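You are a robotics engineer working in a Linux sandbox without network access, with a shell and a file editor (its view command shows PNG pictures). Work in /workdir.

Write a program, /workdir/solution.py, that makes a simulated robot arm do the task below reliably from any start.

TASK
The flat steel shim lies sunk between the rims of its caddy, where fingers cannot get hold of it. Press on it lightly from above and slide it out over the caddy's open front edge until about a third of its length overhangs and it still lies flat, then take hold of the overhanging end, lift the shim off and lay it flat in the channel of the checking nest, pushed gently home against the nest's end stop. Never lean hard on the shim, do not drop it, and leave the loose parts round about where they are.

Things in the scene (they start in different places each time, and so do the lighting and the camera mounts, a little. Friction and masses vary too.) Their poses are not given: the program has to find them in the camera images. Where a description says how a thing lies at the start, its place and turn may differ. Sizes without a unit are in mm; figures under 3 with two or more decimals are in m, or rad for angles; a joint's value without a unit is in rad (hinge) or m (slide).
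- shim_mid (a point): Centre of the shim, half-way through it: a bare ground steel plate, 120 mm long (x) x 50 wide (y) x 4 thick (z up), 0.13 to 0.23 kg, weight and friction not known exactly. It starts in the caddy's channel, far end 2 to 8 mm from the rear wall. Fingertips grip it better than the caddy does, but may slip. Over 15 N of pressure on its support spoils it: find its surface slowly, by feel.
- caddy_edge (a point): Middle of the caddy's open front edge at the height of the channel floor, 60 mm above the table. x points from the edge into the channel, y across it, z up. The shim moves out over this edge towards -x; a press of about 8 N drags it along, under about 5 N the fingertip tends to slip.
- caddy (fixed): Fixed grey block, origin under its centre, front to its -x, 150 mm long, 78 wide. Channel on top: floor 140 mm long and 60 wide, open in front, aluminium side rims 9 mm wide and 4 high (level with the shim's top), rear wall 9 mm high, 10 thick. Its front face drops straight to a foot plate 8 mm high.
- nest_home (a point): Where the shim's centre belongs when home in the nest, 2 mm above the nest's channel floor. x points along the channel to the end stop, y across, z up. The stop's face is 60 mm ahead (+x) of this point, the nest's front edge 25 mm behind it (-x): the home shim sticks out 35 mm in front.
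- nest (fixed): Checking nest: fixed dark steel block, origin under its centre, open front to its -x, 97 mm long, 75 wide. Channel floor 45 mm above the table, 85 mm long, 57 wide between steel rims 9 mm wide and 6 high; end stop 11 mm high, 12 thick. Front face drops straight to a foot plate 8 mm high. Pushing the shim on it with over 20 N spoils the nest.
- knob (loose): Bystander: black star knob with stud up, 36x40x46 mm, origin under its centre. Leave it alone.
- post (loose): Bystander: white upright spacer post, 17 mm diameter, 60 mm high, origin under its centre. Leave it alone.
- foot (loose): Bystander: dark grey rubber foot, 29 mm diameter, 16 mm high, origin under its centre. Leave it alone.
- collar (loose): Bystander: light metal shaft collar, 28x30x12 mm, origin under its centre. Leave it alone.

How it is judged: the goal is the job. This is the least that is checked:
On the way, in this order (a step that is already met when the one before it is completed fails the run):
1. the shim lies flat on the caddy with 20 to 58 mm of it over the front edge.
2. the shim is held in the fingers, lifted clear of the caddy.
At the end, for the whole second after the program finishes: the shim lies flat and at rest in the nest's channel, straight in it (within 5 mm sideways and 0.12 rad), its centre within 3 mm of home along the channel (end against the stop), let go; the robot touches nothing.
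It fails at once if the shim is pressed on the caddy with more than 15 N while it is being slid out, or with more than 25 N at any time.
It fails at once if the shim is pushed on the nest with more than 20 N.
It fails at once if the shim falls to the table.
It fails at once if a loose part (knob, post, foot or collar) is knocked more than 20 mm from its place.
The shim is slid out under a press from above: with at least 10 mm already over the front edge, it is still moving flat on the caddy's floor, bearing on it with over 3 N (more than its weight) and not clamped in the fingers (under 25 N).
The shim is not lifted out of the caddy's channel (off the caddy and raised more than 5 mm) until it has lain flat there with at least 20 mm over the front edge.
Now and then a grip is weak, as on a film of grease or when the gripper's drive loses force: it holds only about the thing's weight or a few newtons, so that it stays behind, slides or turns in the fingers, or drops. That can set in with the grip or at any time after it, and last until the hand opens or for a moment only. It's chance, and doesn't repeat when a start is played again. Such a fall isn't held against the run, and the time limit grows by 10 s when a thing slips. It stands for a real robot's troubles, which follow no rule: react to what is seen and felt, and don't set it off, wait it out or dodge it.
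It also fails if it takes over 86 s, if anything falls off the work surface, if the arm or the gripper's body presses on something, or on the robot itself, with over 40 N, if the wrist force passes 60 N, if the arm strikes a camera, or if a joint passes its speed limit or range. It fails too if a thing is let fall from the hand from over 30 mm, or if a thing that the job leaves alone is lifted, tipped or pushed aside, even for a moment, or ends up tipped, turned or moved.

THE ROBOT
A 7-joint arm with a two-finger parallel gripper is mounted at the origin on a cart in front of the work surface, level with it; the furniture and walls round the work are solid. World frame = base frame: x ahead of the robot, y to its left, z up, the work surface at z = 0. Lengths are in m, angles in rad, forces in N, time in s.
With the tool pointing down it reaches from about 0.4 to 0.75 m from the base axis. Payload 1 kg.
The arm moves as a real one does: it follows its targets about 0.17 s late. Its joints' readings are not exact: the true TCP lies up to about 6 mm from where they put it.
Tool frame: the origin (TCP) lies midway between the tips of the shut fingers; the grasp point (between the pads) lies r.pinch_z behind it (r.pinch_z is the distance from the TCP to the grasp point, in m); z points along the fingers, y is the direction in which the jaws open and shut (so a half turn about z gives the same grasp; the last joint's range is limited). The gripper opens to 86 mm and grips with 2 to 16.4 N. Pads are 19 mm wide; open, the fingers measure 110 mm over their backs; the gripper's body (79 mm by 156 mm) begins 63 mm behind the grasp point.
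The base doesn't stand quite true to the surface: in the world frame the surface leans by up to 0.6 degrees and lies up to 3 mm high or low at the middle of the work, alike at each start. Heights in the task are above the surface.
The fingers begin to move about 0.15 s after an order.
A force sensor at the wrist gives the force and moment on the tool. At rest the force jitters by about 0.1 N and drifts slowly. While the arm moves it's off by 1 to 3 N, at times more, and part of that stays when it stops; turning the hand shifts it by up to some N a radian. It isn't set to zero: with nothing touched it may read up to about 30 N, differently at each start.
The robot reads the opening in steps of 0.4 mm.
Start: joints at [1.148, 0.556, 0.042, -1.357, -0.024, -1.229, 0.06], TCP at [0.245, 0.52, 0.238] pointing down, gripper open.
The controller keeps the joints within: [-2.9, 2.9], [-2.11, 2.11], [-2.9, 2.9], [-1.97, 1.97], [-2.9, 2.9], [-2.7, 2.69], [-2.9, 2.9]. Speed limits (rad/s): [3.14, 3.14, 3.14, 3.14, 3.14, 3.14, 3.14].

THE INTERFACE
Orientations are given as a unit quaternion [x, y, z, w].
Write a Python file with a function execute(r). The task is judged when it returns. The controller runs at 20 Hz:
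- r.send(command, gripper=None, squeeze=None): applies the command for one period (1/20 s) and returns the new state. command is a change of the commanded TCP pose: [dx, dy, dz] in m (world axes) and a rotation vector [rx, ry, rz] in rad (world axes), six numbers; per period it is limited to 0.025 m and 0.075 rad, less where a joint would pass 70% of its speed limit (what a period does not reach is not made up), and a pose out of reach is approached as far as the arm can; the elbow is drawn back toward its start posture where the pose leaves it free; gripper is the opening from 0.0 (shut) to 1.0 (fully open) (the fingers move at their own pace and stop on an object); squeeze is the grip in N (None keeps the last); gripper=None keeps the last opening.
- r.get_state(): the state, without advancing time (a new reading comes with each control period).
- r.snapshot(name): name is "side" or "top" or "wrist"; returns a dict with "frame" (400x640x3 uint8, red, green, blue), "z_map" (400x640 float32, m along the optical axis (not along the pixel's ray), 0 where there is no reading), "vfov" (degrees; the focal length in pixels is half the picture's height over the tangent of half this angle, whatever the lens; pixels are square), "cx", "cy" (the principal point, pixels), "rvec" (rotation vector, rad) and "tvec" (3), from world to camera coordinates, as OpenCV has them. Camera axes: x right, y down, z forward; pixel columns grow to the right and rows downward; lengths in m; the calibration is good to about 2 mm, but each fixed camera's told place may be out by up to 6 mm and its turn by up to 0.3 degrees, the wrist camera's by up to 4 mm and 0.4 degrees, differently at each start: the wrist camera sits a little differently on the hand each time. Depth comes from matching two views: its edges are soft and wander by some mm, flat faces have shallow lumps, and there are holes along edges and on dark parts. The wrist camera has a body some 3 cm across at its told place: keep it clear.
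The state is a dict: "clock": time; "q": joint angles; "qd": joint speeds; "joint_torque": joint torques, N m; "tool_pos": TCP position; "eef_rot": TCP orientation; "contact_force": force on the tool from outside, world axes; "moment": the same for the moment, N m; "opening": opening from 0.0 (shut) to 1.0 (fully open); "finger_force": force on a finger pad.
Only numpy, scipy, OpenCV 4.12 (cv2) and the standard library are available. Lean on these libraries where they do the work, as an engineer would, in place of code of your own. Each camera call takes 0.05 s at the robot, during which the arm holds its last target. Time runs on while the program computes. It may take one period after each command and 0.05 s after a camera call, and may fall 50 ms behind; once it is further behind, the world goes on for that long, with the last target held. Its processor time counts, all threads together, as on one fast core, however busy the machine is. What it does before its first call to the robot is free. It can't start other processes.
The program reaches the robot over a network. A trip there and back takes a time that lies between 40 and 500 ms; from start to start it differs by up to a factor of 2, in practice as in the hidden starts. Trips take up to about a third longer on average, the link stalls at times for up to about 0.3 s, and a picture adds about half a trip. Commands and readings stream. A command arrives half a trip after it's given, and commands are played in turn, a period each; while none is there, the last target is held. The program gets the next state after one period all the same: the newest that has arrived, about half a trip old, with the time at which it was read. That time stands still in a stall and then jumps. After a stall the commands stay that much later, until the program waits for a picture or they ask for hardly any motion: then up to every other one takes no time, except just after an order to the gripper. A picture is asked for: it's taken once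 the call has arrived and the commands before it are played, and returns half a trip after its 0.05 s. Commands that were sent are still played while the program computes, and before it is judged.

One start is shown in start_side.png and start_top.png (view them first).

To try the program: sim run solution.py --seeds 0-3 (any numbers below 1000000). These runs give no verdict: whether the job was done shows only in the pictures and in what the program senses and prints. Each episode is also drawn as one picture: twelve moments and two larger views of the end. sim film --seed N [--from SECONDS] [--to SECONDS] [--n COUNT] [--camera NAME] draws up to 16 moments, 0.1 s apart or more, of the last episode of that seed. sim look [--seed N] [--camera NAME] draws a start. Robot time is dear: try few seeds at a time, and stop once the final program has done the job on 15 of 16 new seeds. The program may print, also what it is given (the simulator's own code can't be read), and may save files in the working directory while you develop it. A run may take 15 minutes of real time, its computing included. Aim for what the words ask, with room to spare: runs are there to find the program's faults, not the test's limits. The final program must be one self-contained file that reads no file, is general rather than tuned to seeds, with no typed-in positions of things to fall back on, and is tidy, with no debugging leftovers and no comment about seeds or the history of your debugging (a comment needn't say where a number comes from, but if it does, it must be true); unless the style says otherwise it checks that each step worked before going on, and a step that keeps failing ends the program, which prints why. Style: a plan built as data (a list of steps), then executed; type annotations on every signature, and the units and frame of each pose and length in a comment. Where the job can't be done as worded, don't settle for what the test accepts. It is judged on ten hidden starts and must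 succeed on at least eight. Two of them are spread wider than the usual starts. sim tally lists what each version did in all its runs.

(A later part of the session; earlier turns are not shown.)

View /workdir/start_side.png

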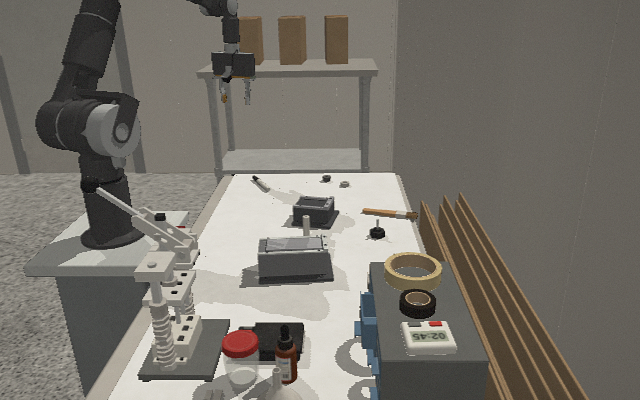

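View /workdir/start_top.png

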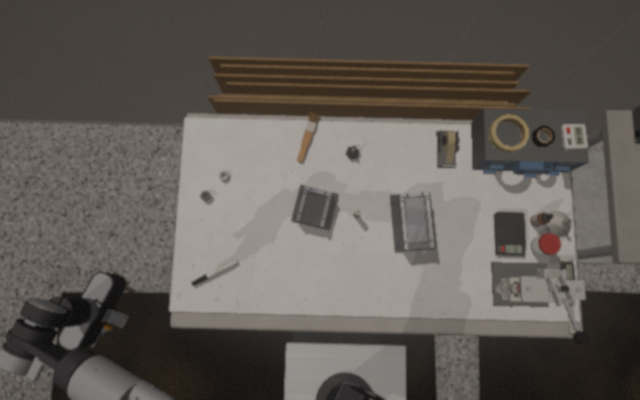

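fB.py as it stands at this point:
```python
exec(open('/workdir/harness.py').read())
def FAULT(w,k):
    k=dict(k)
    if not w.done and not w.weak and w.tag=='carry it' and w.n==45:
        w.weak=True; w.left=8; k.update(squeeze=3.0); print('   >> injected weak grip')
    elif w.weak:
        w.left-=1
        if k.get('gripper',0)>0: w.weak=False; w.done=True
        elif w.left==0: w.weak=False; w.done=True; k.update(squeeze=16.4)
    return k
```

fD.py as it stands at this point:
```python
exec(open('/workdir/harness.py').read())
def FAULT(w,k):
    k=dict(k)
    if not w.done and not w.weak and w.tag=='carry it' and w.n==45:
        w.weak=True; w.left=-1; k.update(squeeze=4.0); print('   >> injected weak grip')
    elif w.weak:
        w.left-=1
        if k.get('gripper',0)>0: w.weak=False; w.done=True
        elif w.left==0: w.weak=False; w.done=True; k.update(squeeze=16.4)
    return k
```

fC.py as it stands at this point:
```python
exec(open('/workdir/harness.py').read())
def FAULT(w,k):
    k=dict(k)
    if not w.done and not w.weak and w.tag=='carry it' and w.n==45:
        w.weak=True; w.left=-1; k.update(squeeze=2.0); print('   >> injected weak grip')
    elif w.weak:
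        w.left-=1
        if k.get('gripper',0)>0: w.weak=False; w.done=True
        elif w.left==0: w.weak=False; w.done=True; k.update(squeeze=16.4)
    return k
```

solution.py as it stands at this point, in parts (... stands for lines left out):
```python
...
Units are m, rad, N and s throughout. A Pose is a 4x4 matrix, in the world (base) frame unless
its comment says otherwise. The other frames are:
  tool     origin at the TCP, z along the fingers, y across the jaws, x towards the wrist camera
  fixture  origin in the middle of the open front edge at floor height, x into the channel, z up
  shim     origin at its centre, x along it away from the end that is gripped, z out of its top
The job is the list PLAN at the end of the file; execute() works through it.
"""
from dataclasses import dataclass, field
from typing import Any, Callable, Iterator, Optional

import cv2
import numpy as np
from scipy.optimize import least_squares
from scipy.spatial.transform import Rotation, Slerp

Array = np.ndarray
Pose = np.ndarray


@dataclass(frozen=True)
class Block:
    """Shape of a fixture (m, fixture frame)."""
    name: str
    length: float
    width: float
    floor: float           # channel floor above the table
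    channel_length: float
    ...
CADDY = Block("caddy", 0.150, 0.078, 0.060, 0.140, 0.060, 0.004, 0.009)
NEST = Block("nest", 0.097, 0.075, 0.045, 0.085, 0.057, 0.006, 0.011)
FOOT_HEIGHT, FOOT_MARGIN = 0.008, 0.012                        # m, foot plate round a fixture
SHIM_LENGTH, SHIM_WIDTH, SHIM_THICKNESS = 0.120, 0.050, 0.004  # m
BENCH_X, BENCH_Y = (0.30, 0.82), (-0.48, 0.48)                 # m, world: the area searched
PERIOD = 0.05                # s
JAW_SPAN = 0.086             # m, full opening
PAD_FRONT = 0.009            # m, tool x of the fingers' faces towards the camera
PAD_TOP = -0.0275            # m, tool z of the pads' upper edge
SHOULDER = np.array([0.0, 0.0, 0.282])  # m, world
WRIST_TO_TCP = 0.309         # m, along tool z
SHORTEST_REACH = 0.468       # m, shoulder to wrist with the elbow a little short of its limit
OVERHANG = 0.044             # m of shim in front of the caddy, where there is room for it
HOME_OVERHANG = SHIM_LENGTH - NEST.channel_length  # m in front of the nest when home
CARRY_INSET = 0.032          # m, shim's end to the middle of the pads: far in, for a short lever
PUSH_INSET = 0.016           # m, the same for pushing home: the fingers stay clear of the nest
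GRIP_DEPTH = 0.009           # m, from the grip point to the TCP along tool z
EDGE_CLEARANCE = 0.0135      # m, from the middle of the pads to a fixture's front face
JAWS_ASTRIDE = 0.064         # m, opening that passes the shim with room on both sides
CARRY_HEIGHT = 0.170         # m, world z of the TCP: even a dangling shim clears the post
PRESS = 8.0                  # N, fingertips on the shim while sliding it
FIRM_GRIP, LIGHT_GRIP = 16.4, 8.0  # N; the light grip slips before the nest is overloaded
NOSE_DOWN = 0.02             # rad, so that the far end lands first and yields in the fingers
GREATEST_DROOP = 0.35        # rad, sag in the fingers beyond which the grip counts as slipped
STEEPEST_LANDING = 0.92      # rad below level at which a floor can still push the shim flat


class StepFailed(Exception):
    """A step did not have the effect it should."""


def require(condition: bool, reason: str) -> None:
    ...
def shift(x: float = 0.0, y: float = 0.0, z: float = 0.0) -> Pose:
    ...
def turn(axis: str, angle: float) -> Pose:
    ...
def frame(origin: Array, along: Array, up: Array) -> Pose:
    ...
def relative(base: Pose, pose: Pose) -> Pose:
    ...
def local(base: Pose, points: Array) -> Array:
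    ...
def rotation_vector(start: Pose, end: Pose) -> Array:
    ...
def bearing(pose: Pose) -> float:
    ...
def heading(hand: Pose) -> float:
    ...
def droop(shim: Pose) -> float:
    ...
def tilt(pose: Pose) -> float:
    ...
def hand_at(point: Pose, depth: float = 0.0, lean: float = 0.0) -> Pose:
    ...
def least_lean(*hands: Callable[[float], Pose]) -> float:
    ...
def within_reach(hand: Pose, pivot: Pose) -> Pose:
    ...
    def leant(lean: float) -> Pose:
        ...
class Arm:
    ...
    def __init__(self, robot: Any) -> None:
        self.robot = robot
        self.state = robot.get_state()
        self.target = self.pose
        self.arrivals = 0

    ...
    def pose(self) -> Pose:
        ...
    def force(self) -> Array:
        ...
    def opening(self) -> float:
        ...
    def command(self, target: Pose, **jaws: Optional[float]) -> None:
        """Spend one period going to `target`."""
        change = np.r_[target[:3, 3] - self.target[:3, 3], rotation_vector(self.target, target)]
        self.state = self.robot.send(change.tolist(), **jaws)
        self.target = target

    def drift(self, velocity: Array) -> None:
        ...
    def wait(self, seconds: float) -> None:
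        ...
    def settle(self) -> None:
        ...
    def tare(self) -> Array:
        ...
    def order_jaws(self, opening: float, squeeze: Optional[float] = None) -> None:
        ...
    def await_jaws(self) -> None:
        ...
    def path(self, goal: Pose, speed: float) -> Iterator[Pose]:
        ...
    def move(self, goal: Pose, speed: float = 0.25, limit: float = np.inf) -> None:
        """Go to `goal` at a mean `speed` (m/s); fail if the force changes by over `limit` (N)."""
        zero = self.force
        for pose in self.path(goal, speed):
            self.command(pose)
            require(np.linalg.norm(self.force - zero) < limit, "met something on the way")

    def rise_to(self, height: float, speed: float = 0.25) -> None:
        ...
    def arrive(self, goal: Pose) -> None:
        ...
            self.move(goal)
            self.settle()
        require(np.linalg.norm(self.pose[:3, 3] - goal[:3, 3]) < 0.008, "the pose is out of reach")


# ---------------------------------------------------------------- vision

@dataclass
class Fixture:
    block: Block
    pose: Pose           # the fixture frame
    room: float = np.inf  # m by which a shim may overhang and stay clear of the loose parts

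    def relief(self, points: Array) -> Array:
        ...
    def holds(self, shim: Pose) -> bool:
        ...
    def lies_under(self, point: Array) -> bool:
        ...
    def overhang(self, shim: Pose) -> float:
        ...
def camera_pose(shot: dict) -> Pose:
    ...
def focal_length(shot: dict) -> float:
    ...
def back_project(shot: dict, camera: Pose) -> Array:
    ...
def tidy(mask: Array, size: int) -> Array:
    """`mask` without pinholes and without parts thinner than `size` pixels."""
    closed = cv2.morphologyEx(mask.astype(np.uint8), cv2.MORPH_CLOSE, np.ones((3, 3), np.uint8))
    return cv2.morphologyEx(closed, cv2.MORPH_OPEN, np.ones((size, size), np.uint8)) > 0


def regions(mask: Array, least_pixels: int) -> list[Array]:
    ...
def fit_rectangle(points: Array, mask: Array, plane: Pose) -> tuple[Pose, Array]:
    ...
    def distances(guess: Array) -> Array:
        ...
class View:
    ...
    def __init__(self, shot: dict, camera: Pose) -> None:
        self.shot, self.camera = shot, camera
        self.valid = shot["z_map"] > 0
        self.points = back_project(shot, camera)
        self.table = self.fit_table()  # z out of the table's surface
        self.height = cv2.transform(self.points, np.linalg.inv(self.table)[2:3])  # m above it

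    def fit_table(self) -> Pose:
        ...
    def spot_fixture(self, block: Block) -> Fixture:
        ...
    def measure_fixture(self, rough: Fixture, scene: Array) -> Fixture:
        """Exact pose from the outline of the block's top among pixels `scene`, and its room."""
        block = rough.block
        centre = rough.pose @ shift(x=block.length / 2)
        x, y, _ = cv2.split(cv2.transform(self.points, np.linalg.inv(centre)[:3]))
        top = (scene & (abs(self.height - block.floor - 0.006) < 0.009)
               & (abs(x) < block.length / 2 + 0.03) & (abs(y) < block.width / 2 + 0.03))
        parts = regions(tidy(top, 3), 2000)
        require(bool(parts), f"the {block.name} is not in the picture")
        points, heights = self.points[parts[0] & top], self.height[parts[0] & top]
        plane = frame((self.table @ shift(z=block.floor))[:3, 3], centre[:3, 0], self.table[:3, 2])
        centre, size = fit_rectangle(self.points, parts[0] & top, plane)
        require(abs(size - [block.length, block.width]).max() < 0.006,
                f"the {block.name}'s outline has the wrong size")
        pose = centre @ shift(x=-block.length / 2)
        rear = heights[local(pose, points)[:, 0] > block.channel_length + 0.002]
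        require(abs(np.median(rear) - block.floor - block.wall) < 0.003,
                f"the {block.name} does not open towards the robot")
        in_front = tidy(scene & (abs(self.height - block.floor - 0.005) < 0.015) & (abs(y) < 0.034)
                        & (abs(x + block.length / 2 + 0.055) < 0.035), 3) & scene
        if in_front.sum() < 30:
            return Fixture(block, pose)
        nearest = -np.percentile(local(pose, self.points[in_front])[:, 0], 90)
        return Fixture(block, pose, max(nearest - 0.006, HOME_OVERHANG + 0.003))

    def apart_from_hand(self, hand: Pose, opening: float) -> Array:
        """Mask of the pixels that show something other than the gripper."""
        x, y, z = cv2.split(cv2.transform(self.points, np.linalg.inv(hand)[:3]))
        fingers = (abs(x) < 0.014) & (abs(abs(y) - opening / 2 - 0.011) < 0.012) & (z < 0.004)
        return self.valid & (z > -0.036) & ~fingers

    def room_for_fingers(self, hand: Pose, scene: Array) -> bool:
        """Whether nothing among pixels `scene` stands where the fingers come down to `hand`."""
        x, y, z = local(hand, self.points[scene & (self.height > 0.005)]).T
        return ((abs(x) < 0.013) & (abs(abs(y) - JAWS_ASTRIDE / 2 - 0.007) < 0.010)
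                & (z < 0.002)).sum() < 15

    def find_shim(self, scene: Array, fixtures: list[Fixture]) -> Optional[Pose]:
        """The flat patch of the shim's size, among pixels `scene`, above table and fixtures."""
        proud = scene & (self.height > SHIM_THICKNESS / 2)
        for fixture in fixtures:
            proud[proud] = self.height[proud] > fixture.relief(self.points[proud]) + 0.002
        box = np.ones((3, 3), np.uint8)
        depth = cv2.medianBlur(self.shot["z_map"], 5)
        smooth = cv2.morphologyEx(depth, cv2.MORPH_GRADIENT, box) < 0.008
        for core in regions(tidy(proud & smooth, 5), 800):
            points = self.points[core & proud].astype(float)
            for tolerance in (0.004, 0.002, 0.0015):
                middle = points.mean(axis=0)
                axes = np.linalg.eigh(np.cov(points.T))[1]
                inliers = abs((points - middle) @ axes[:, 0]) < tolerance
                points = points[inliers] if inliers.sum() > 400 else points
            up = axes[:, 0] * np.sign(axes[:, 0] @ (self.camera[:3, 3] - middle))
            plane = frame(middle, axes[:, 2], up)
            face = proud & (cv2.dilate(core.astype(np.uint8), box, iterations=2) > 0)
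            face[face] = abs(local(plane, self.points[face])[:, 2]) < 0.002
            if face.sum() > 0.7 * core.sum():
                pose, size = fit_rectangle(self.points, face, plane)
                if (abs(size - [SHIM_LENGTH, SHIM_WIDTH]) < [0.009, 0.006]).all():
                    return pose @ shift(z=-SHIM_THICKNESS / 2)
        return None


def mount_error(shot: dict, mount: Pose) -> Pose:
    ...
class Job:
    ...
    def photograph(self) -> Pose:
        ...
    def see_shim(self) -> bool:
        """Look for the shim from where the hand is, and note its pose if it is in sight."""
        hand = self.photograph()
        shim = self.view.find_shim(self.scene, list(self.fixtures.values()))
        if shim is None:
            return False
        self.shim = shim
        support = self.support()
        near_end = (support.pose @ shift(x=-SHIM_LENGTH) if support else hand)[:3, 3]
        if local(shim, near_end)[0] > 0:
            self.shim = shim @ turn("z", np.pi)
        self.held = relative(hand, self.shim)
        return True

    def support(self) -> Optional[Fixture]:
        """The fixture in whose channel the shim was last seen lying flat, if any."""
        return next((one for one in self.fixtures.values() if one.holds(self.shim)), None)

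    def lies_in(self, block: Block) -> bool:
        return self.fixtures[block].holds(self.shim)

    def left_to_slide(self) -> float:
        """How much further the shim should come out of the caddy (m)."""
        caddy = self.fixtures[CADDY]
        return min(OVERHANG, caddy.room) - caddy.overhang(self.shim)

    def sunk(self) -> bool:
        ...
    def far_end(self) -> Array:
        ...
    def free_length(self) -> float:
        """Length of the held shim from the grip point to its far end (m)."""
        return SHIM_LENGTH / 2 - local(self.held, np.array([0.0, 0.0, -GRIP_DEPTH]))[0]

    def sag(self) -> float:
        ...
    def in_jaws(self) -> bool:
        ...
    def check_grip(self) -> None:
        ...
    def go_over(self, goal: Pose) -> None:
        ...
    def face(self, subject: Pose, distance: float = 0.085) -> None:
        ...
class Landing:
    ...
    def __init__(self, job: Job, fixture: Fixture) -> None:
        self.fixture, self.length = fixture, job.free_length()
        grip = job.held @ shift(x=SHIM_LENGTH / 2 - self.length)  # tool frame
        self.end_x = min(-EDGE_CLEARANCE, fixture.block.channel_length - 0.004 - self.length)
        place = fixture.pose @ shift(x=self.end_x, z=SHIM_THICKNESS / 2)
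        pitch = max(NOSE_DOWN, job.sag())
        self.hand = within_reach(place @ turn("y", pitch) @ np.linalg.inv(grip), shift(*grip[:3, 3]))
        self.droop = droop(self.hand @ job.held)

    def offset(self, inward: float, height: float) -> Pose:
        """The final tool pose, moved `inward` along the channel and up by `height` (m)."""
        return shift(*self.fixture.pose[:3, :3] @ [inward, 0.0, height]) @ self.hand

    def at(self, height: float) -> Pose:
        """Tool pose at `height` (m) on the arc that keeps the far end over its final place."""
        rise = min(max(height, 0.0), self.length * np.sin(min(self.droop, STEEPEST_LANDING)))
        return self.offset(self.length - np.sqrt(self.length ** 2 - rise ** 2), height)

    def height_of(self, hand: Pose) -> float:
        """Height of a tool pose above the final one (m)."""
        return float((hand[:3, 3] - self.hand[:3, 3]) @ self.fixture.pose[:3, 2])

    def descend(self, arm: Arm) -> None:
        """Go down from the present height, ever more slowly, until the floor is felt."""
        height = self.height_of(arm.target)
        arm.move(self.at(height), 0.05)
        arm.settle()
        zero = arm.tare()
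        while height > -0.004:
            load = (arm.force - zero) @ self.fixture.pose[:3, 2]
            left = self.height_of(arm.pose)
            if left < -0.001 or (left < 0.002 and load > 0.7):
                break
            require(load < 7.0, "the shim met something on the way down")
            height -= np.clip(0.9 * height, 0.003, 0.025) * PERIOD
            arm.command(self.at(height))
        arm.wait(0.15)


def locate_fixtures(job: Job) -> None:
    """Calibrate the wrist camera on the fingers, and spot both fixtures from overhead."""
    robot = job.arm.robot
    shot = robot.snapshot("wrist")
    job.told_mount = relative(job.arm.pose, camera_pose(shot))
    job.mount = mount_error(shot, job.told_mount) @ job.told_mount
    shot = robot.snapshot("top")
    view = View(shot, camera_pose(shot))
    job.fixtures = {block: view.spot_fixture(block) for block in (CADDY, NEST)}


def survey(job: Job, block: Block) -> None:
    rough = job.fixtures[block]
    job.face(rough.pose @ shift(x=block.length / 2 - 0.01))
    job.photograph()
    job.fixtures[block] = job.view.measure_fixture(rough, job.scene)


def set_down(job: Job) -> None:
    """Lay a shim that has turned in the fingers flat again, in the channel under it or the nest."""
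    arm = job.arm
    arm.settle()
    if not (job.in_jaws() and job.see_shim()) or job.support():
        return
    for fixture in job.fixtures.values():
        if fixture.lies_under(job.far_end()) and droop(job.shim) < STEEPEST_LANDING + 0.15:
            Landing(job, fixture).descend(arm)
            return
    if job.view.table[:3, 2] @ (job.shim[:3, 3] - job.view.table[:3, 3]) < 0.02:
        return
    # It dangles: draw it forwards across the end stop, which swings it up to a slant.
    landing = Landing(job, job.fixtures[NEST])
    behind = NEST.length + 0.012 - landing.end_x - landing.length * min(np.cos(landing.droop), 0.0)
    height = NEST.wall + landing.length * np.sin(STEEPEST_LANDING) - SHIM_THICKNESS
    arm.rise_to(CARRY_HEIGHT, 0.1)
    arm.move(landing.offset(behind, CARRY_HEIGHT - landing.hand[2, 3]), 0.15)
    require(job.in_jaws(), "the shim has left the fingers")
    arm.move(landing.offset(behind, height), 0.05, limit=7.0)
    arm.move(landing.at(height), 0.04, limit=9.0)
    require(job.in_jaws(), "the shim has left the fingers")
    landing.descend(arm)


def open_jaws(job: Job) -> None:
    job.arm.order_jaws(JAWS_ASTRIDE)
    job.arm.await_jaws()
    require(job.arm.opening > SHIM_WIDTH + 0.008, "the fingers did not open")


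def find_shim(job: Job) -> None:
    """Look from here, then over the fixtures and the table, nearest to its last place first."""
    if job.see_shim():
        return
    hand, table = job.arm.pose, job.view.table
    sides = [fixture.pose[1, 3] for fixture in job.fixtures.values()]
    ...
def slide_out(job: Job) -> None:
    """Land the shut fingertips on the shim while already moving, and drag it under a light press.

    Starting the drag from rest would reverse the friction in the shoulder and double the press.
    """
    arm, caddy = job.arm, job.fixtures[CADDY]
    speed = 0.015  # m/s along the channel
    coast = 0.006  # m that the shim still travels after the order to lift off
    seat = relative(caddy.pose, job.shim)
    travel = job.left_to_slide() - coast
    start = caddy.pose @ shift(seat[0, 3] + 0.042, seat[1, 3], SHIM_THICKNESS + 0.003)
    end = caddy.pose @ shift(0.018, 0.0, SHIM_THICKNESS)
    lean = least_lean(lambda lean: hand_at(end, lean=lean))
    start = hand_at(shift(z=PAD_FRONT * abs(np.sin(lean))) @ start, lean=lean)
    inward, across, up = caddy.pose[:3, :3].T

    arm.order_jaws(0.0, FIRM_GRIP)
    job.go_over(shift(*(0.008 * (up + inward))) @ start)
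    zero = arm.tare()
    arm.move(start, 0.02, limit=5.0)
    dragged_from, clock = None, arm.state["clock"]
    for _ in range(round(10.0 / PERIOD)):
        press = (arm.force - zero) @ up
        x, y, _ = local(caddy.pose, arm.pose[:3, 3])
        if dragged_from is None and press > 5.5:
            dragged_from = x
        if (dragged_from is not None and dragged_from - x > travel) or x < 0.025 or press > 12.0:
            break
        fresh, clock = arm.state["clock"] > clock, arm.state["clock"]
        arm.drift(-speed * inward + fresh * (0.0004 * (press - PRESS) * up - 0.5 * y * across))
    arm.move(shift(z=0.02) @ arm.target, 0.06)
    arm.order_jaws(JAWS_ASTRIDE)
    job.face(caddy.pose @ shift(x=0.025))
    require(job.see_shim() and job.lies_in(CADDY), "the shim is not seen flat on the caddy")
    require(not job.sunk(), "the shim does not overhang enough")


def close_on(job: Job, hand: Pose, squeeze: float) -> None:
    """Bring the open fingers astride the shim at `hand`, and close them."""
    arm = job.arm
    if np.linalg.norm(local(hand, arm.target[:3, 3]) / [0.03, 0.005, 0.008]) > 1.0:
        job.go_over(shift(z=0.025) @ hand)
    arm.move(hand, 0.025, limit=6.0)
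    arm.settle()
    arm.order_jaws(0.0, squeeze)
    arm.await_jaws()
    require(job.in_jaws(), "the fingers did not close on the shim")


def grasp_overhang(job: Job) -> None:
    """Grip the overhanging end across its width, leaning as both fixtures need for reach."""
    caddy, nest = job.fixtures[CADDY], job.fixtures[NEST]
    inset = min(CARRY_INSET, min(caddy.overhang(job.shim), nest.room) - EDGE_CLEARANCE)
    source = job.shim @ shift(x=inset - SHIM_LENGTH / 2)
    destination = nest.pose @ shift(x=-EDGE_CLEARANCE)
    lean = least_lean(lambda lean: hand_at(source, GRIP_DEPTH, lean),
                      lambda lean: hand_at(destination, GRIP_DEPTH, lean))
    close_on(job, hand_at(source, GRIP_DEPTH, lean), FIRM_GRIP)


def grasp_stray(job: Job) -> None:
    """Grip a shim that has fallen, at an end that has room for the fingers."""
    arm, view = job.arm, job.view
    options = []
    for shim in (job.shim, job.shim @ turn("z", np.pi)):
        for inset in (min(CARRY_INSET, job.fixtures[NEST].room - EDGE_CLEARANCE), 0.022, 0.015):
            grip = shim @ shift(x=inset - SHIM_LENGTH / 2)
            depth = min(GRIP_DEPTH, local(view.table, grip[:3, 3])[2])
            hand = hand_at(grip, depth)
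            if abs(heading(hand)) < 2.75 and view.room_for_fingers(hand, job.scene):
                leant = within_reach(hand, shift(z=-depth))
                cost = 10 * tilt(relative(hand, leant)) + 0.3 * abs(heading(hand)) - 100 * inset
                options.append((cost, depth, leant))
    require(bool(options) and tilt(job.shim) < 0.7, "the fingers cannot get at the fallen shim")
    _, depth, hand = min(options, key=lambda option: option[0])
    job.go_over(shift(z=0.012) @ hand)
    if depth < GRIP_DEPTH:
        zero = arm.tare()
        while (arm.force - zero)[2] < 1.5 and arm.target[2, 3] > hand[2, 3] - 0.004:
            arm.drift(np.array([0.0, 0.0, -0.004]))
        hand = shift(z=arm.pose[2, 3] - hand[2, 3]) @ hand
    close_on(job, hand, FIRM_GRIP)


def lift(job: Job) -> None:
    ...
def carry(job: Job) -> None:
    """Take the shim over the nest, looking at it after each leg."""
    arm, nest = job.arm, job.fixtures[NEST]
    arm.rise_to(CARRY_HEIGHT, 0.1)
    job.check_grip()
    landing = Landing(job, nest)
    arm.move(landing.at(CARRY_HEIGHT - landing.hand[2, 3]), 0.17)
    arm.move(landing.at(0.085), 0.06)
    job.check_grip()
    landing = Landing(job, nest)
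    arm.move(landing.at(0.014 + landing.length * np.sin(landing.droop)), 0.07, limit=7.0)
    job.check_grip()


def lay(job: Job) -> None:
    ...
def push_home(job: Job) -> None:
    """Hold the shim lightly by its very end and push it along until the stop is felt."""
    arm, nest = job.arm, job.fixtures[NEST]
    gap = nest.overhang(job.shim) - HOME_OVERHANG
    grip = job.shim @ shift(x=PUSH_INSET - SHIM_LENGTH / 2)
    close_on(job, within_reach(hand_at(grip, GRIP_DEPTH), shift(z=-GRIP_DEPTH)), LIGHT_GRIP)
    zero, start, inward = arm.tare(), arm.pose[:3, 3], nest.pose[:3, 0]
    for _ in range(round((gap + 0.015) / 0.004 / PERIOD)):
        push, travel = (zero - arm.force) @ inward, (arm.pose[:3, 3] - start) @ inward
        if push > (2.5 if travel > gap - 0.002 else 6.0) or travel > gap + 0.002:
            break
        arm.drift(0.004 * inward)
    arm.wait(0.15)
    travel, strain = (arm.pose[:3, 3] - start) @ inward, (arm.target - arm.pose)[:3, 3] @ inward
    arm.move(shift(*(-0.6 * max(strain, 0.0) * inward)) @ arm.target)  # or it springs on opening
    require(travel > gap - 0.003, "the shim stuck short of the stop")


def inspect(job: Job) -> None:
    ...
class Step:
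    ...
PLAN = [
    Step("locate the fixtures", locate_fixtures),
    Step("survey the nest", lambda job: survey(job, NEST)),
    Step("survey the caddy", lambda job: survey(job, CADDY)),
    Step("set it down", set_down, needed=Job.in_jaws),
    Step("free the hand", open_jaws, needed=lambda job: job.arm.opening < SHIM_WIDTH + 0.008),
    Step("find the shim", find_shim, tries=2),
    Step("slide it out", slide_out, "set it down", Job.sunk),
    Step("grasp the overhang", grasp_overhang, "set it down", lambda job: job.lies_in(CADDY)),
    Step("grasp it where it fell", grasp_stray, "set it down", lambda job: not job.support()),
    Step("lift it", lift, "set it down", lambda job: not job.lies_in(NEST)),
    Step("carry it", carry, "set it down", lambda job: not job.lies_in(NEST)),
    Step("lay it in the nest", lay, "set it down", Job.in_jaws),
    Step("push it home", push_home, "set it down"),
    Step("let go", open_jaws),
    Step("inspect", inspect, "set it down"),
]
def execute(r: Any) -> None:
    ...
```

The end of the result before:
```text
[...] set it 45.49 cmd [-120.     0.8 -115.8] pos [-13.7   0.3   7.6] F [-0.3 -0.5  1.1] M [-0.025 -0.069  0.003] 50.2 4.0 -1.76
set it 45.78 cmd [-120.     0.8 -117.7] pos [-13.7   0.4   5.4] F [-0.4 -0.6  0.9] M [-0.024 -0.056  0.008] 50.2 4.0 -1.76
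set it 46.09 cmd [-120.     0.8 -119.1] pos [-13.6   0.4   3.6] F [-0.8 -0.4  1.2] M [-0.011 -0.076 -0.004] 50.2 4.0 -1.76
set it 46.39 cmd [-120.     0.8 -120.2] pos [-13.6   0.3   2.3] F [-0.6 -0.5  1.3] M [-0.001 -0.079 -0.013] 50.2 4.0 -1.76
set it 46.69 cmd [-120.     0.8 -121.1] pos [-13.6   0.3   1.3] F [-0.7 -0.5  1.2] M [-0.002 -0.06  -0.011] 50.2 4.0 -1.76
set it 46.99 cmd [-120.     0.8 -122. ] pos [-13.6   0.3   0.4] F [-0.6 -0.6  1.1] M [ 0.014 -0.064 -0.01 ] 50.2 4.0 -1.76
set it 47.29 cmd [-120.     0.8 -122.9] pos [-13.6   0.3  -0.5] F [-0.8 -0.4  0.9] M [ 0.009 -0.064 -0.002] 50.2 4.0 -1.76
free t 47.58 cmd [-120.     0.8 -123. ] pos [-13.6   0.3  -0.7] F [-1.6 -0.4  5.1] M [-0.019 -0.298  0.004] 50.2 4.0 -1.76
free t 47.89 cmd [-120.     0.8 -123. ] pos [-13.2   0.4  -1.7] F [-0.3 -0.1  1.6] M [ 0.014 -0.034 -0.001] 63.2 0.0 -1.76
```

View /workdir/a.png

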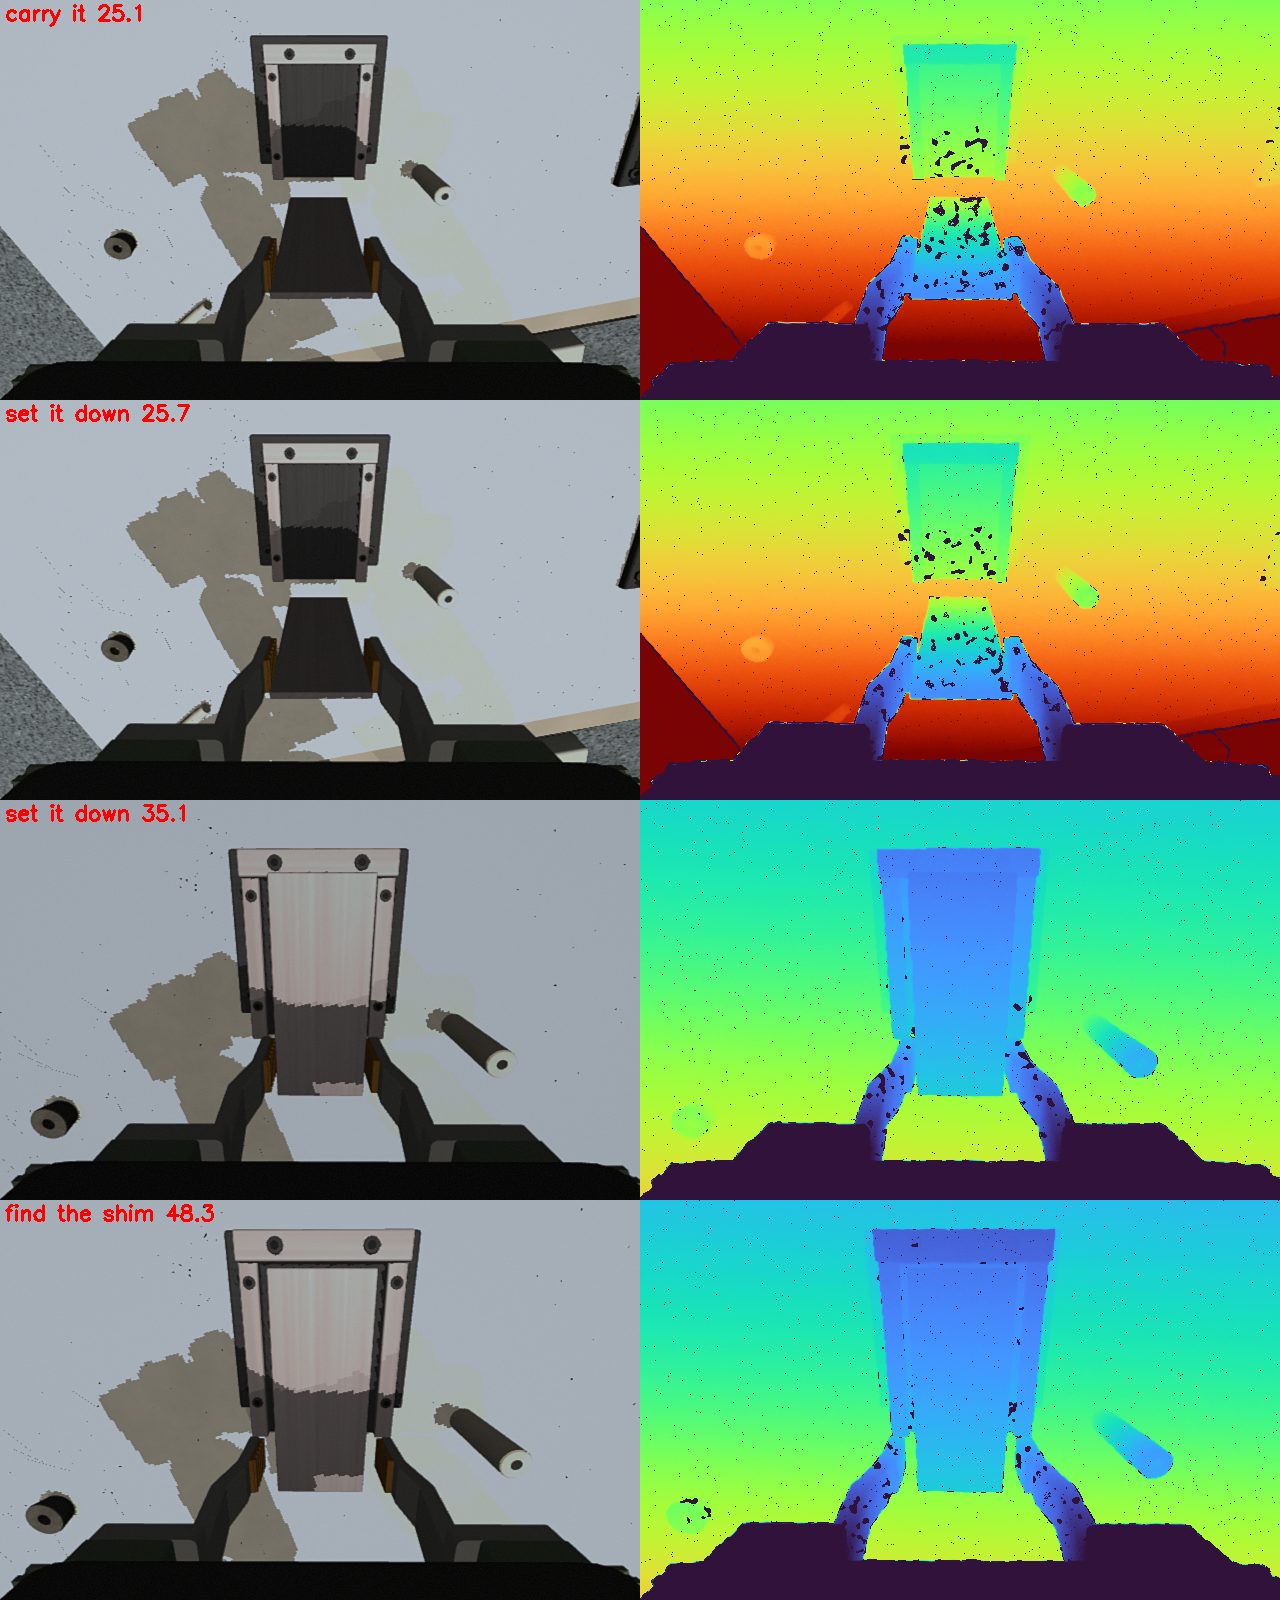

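```bash
cd /workdir; python3 - <<'E'
exec(open('ed.py').read())
rep("from dataclasses","from collections import deque\nfrom dataclasses")
rep("        self.arrivals = 0\n","        self.trail = deque([self.target], maxlen=10)  # the latest targets, oldest first\n        self.arrivals = 0\n")
rep("        self.target = target\n","        self.target = target\n        self.trail.append(target)\n")
rep('''            require(np.linalg.norm(self.force - zero) < limit, "met something on the way")
''','''            self.guard(zero, limit)

    def guard(self, zero: Array, limit: float) -> None:
        """Back off and fail if the force differs from `zero` by more than `limit` (N)."""
        if np.linalg.norm(self.force - zero) > limit:
            self.move(self.trail[0])
            raise StepFailed("met something on the way")
''')
# vision: pixels away from depth edges
rep('''        self.table = self.fit_table()''','''        steps = cv2.morphologyEx(cv2.medianBlur(shot["z_map"], 5), cv2.MORPH_GRADIENT, BOX)
        self.smooth = steps < 0.008  # pixels away from jumps in depth, where readings go astray
        self.table = self.fit_table()''')
between("        box = np.ones((3, 3)","        for core in","")
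rep("tidy(proud & smooth, 5)","tidy(proud & self.smooth, 5)")
rep("np.uint8), box, iterations","np.uint8), BOX, iterations")
rep("cv2.MORPH_CLOSE, np.ones((3, 3), np.uint8))","cv2.MORPH_CLOSE, BOX)")
rep("@dataclass\nclass Fixture:","BOX = np.ones((3, 3), np.uint8)  # a pixel's neighbourhood\n\n\n@dataclass\nclass Fixture:")
rep('''        in_front = tidy(scene & (abs(self.height - block.floor - 0.005) < 0.015) & (abs(y) < 0.034)
                        & (abs(x + block.length / 2 + 0.055) < 0.035), 3) & scene
''','''        in_front = (scene & self.smooth & (abs(self.height - block.floor - 0.005) < 0.015)
                    & (abs(y) < 0.034) & (abs(x + block.length / 2 + 0.055) < 0.035))
''')
rep("if in_front.sum() < 30:","if tidy(in_front, 3).sum() < 30:")
between("    def room_for_fingers","    def find_shim",'''    def room_for_hand(self, hand: Pose, scene: Array) -> bool:
        """Whether nothing among pixels `scene` stands where the gripper comes down to `hand`."""
        solid = tidy(scene & self.smooth & (self.height > 0.006), 5) & scene
        x, y, z = local(hand, self.points[solid]).T
        fingers = (abs(x) < 0.013) & (abs(abs(y) - JAWS_ASTRIDE / 2 - 0.007) < 0.010) & (z < 0.002)
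        body = (abs(x) < 0.045) & (abs(y) < 0.083) & (z < -0.070)
        return (fingers | body).sum() < 15

''')
rep("room_for_fingers","room_for_hand")
rep('''        self.held = relative(hand, self.shim)
        return True''','''        if self.in_jaws() and self.shim[:3, 1] @ hand[:3, 1] > 0:  # swung round, underside seen
            self.shim = self.shim @ turn("x", np.pi)
        self.held = relative(hand, self.shim)
        return True''')
rep("local(self.held, np.array([0.0, 0.0, -GRIP_DEPTH]))[0]","relative(self.held, GRIP_POINT)[0, 3]")
rep("@dataclass\nclass Job:","GRIP_POINT = shift(z=-GRIP_DEPTH)  # tool frame\n\n\n@dataclass\nclass Job:")
rep("hand_at(grip, GRIP_DEPTH), shift(z=-GRIP_DEPTH))","hand_at(grip, GRIP_DEPTH), GRIP_POINT)")
rep('''    def left_to_slide(''','''    def channel_below(self) -> Optional[Fixture]:
        """The fixture onto whose floor the held shim can be lowered as it is, if any."""
        if droop(self.shim) > STEEPEST_LANDING + 0.2:
            return None
        return next((one for one in self.fixtures.values() if one.lies_under(self.far_end())), None)

    def left_to_slide(''')
between("        self.fixture, self.length = fixture","    def offset(",'''        self.fixture, self.length = fixture, job.free_length()
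        self.hand = within_reach(hand_at(fixture.pose @ shift(x=-EDGE_CLEARANCE), GRIP_DEPTH,
                                         max(NOSE_DOWN - job.sag(), 0.0)), GRIP_POINT)
        pivot = self.hand @ job.held @ shift(x=SHIM_LENGTH / 2 - self.length)
        x, _, z = local(fixture.pose, pivot[:3, 3])
        spare = fixture.block.channel_length - 0.004 - x - self.length
        self.hand = self.offset(min(spare, 0.0), SHIM_THICKNESS / 2 - z)  # the final tool pose
        self.droop = droop(self.hand @ job.held)

''')
between('''        """Tool pose at `height` (m) on the arc''',"    def height_of",'''        """Tool pose at `height` (m) on an arc that keeps the far end short of its final place."""
        rise = np.clip(height, 0.0, self.length * np.sin(np.clip(self.droop, 0.0, STEEPEST_LANDING)))
        return self.offset(0.7 * (self.length - np.sqrt(self.length ** 2 - rise ** 2)), height)

''')
between("    def descend(","\n\ndef locate_fixtures",'''    def descend(self, arm: Arm, lowest: float = -0.004, limit: float = 5.0) -> None:
        """Go down, ever more slowly, until the floor is felt or the height is `lowest` (m)."""
        height = self.height_of(arm.target)
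        arm.move(self.at(height), 0.05, limit=7.0)
        arm.settle()
        zero = arm.tare()
        while height > lowest:
            load = (arm.force - zero) @ self.fixture.pose[:3, 2]
            left = self.height_of(arm.pose)
            if left < -0.001 or (left < 0.002 and load > 0.7):
                break
            arm.guard(zero, limit)
            height -= np.clip(0.8 * height, 0.003, 0.025) * PERIOD
            arm.command(self.at(height))
        arm.wait(0.15)
''')
between("def set_down(","def open_jaws",'''def swing_up(job: Job) -> None:
    """Draw a dangling shim across the nest's end stop, which swings it up to a slant."""
    arm, nest = job.arm, job.fixtures[NEST]
    landing = Landing(job, nest)
    height = NEST.wall + landing.length * np.sin(STEEPEST_LANDING) - SHIM_THICKNESS
    plumb = turn("y", np.clip(landing.droop - np.pi / 2, 0.0, 0.5))
    behind = landing.offset(EDGE_CLEARANCE + NEST.length + 0.018, height)
    behind = within_reach(behind @ GRIP_POINT @ plumb @ np.linalg.inv(GRIP_POINT), GRIP_POINT)
    trailing = landing.length * max(-np.cos(droop(behind @ job.held)), 0.0)
    behind = shift(*trailing * nest.pose[:3, 0]) @ behind
    arm.rise_to(CARRY_HEIGHT, 0.1)
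    arm.move(shift(z=CARRY_HEIGHT - behind[2, 3]) @ behind, 0.15)
    require(job.in_jaws(), "the shim has left the fingers")
    arm.move(behind, 0.05, limit=7.0)
    arm.move(landing.at(height), 0.04, limit=9.0)
    arm.wait(0.3)
    require(job.in_jaws() and job.see_shim(), "the shim is not seen in the fingers")


def set_down(job: Job) -> None:
    """Lay a shim that has turned in the fingers flat again, in the channel under it or the nest."""
    job.arm.settle()
    if not job.in_jaws():
        return
    if not job.see_shim():  # felt but not seen: it has swung round until edge-on to the camera
        swing = turn("y", job.sag() - EDGE_ON)
        job.held = GRIP_POINT @ swing @ np.linalg.inv(GRIP_POINT) @ job.held
        swing_up(job)
    elif job.support() or relative(job.view.table, job.shim)[2, 3] < 0.015:
        return
    elif not job.channel_below():
        swing_up(job)
    fixture = job.channel_below()
    require(fixture is not None, "the shim's far end is not over a channel")
    landing = Landing(job, fixture)
    if landing.droop > GREATEST_DROOP:
        landing.descend(job.arm, lowest=0.25 * landing.length, limit=8.0)
        require(job.in_jaws() and job.see_shim(), "the shim is not seen in the fingers")
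        landing = Landing(job, fixture)
    landing.descend(job.arm)


''')
rep("STEEPEST_LANDING = 0.92 ","EDGE_ON = 2.05               # rad, sag at which the wrist camera sees only the shim's end\nSTEEPEST_LANDING = 0.92 ")
rep('''    coast = 0.006  # m that the shim still travels after the order to lift off
''','')
rep("travel = job.left_to_slide() - coast","travel = job.left_to_slide()")
rep('''        if (dragged_from is not None and dragged_from - x > travel) or x < 0.025 or press > 12.0:
            break
''','''        bound_for = local(caddy.pose, arm.target[:3, 3])[0]
        if bound_for < max(0.018, dragged_from - travel) or press > 12.0:
            break
''')
rep("dragged_from, clock = None, arm","dragged_from, clock = -np.inf, arm")
rep("        if dragged_from is None and press > 5.5:\n            dragged_from = x","        if press > 5.5:\n            dragged_from = max(dragged_from, x)")
between("def close_on(","def grasp_overhang",'''def straddle(job: Job, hand: Pose) -> None:
    """Bring the open fingers astride the shim at `hand`, from above unless they nearly are."""
    if np.linalg.norm(local(hand, job.arm.target[:3, 3]) / [0.03, 0.005, 0.008]) > 1.0:
        job.go_over(shift(z=0.025) @ hand)
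    job.arm.move(hand, 0.025, limit=6.0)


def clamp(job: Job, squeeze: float) -> None:
    """Close the fingers with `squeeze` (N), and check that they have stopped on the shim."""
    job.arm.settle()
    job.arm.order_jaws(0.0, squeeze)
    job.arm.await_jaws()
    require(job.in_jaws(), "the fingers did not close on the shim")


''')
rep("    close_on(job, hand_at(source, GRIP_DEPTH, lean), FIRM_GRIP)","    straddle(job, hand_at(source, GRIP_DEPTH, lean))\n    clamp(job, FIRM_GRIP)")
rep("    close_on(job, within_reach(hand_at(grip, GRIP_DEPTH), GRIP_POINT), LIGHT_GRIP)","    straddle(job, within_reach(hand_at(grip, GRIP_DEPTH), GRIP_POINT))\n    clamp(job, LIGHT_GRIP)")
between("    job.go_over(shift(z=0.012) @ hand)","def over_nest" if "def over_nest" in s else "def carry",'''    job.go_over(shift(z=0.009) @ hand)
    zero, lowest = arm.tare(), hand[2, 3] - (0.004 if depth < GRIP_DEPTH else 0.0)
    while (arm.force - zero)[2] < 1.2 and arm.target[2, 3] > lowest:
        arm.drift(np.array([0.0, 0.0, -0.004]))
    arm.move(shift(z=0.001) @ arm.target)
    clamp(job, FIRM_GRIP)


def lift(job: Job) -> None:
    """Raise the shim gently; if its far end has not come along, put it back."""
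    arm = job.arm
    gripped_at, lowest = arm.target, job.shim[2, 3] - SHIM_LENGTH / 2 * abs(job.shim[2, 0])
    arm.rise_to(gripped_at[2, 3] + 0.022, 0.02)
    require(job.in_jaws() and job.see_shim(), "the shim has stayed behind")
    if job.far_end()[2] < lowest + 0.004:
        arm.move(shift(z=0.001) @ gripped_at, 0.012, limit=5.0)
        raise StepFailed("the shim has turned in the fingers")


''')
rep('''    arm.move(landing.at(0.085), 0.06)
''','''    job.check_grip()
    arm.move(landing.at(0.085), 0.06)
''')
save()
E
sim run fB.py --seeds 2; sim run fD.py --seeds 6; sim run fC.py --seeds 1
```

```text
seed 2: ran (46.51 s, 0.18 s of it while the program computed)
  peaks (forces smoothed over 0.04 s; joint_speed as a share of its limit): {'wrist_N': 8.66, 'joint_speed': 0.21}
  printed:
    [  0.0] locate the fixtures  dF [0 0 0] [0 0 0]
    [  4.8] survey the nest      dF [-2.2 -1.2 -1.6] [1.5 2.1 1.7] [500.6, -49.5, 47.8, 0.1, -0.6, -15.9] room [inf, np.float64(0.0386)]
    [  6.8] survey the caddy     dF [-1.8 -2.1 -1.5] [0.6 1.1 0.5] [491.2, 191.1, 63.4, 0.3, -0.5, -14.8] room [inf, np.float64(0.0386)]
    [  7.0] find the shim        dF [0. 0. 0.] [0. 0. 0.] caddy [75.0, 0.5, 2.1, 0.1, -0.0, 0.0]
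    [ 16.4] slide it out         dF [-2.1 -2.  -1.4] [3.4 0.6 8.2] caddy [14.6, 0.8, 2.3, 0.0, 0.0, 0.2]
    [ 19.7] grasp the overhang   dF [-1.  -0.7 -1.5] [0.4 1.5 1.6]
    [ 21.1] lift it              dF [-0.2 -0.8 -1.9] [0.5 0.4 0.2] held [34.4, -0.0, -9.0, 180.0, -0.5, -0.1]
       >> injected weak grip
    [ 23.9] carry it             dF [-1.2 -1.2 -1.2] [1.6 0.8 1.4] held [34.4, -0.1, -9.0, -180.0, -0.5, -0.1]
    23.9 s: 'carry it' failed: the shim is not seen in the fingers
    [ 38.6] set it down          dF [-2.1 -1.1 -1. ] [2.2 0.9 5.5] nest [22.8, -0.3, 17.5, 0.0, 14.8, -0.3]
    [ 39.3] free the hand        dF [-0.4 -1.  -4.9] [2.3 0.1 0.1]
    [ 39.5] find the shim        dF [0. 0. 0.] [0. 0. 0.] nest [21.4, -0.4, 2.4, -0.0, 0.0, -0.1]
    [ 42.7] push it home         dF [-5.3 -0.4 -0.7] [0.2 0.6 5.3]
    [ 43.4] let go               dF [-0.  -1.2 -5.3] [7.5 0.  0.2]
    [ 45.1] inspect              dF [-0.8 -1.8 -0.7] [0.6 0.  0.7] nest [24.3, -1.5, 2.1, -0.0, 0.0, -0.1]
    45.1 s: the shim is home in the nest.
    /workdir/d/r242205.pkl
seed 2 drawn, picture: /workdir/pics/film_31_2.png
1 run
seed 6: ran (47.74 s, 0.2 s of it while the program computed)
  peaks (forces smoothed over 0.04 s; joint_speed as a share of its limit): {'wrist_N': 8.31, 'joint_speed': 0.29}
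  printed:
    [  0.0] locate the fixtures  dF [0 0 0] [0 0 0]
    [  5.7] survey the nest      dF [-1.5 -1.8 -2.1] [1.7 1.6 1.7] [611.9, -64.5, 48.5, 0.3, -0.5, -6.1] room [inf, inf]
    [  7.6] survey the caddy     dF [-1.1 -1.9 -1.2] [1.2 1.3 1.6] [511.5, 273.7, 64.1, 0.6, -0.5, -4.8] room [inf, inf]
    [  7.8] find the shim        dF [0. 0. 0.] [0. 0. 0.] caddy [71.5, -2.7, 1.9, -0.0, -0.0, -1.4]
    [ 17.4] slide it out         dF [-2.2 -0.9 -1.4] [3.5 1.3 7.8] caddy [16.4, -1.4, 2.1, -0.0, 0.0, -1.8]
    [ 20.4] grasp the overhang   dF [-1.  -1.3 -0.5] [0.7 0.6 1.6]
    [ 21.8] lift it              dF [ 0.  -0.3 -3. ] [0.9 0.6 0.1] held [29.3, 0.1, -8.6, -180.0, -0.5, 0.2]
       >> injected weak grip
    [ 25.2] carry it             dF [-1.6 -1.  -1.4] [1.2 1.6 1.1] held [-14.4, 0.2, 26.7, 1.9, -76.3, 177.7]
    25.2 s: 'carry it' failed: the shim has turned in the fingers
    [ 39.6] set it down          dF [-1.6 -1.1 -1.1] [1.6 0.7 3.8] nest [21.7, 0.5, 15.8, 0.0, 13.5, 0.3]
    [ 40.2] free the hand        dF [-0.4 -0.7 -3.4] [1.8 0.  0.5]
    [ 40.4] find the shim        dF [0. 0. 0.] [0. 0. 0.] nest [21.0, 0.4, 1.9, 0.0, 0.0, 0.2]
    [ 43.8] push it home         dF [-4.9 -0.4 -1.9] [0.7 1.6 2.9]
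    [ 44.5] let go               dF [-0.6 -1.4 -3.7] [7.5 0.2 0.1]
    [ 46.4] inspect              dF [-1.  -1.  -1.6] [1.  0.7 1.1] nest [24.2, 1.0, 2.0, -0.0, -0.0, -0.0]
    46.4 s: the shim is home in the nest.
    /workdir/d/r242781.pkl
seed 6 drawn, picture: /workdir/pics/film_32_6.png
1 run
seed 1: ran (53.41 s, 0.17 s of it while the program computed)
  peaks (forces smoothed over 0.04 s; joint_speed as a share of its limit): {'wrist_N': 8.46, 'joint_speed': 0.31}
  printed:
    [  0.0] locate the fixtures  dF [0 0 0] [0 0 0]
    [  3.7] survey the nest      dF [-2.1 -0.6 -1.8] [2.1 1.1 1.9] [415.3, 212.9, 48.4, 0.5, -0.5, -3.1] room [inf, inf]
    [  6.1] survey the caddy     dF [-1.2 -1.6 -1.2] [1.9 0.7 1.3] [541.1, -173.5, 62.6, 0.0, -0.5, 15.0] room [inf, inf]
    [  6.3] find the shim        dF [0. 0. 0.] [0. 0. 0.] caddy [71.0, 1.6, 2.0, 0.0, 0.0, -0.6]
    [ 16.6] slide it out         dF [-1.1 -1.4 -1.5] [4.3 1.  8.1] caddy [21.9, 1.4, 2.1, -0.0, 0.0, -0.3]
    [ 19.6] grasp the overhang   dF [-0.8 -0.5 -1.6] [1.1 0.7 1.9]
    [ 20.9] lift it              dF [-0.3 -0.9 -3.1] [0.8 0.4 0.1] held [35.1, -0.1, -10.1, -180.0, 2.0, -0.3]
       >> injected weak grip
    [ 24.5] carry it             dF [-1.3 -1.2 -1.4] [1.4 1.7 3.4] held [35.1, -0.1, -10.2, 180.0, 2.1, -0.2]
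    24.5 s: 'carry it' failed: the shim has left the fingers
    [ 25.3] free the hand        dF [-0.6  0.   0. ] [0.1 0.6 0.7]
    [ 25.5] find the shim        dF [0. 0. 0.] [0. 0. 0.] nest [19.0, -126.5, -43.2, 0.0, 0.1, -156.9]
    [ 30.7] grasp it where it fell dF [-1.1 -2.4 -1.3] [2.1 1.3 6.4] nest [19.0, -126.5, -43.2, 0.0, 0.1, -156.9]
    [ 32.1] lift it              dF [-1.2 -0.5 -4.6] [1.  2.4 1.7] held [26.8, -0.1, -4.0, -179.9, 8.3, -0.2]
    [ 36.8] carry it             dF [-1.4 -2.1 -0.8] [0.5 1.  1.3] held [26.9, -0.1, -3.9, -180.0, 8.3, -0.2]
    [ 42.0] lay it in the nest   dF [-0.6 -0.1 -0.3] [0.8 0.7 6.1] nest [12.5, 0.0, 1.9, -0.0, 0.0, 0.3]
    [ 49.7] push it home         dF [-5.4 -0.7 -1.3] [1.  1.3 2.8]
    [ 50.4] let go               dF [-0.1 -0.9 -4.4] [7.1 1.  0.1]
    [ 52.0] inspect              dF [-0.5 -0.7 -1.9] [1.1 1.5 0.6] nest [24.6, 0.5, 2.0, 0.0, 0.0, 0.3]
    52.0 s: the shim is home in the nest.
    /workdir/d/r243332.pkl
seed 1 drawn, picture: /workdir/pics/film_33_1.png
1 run
```

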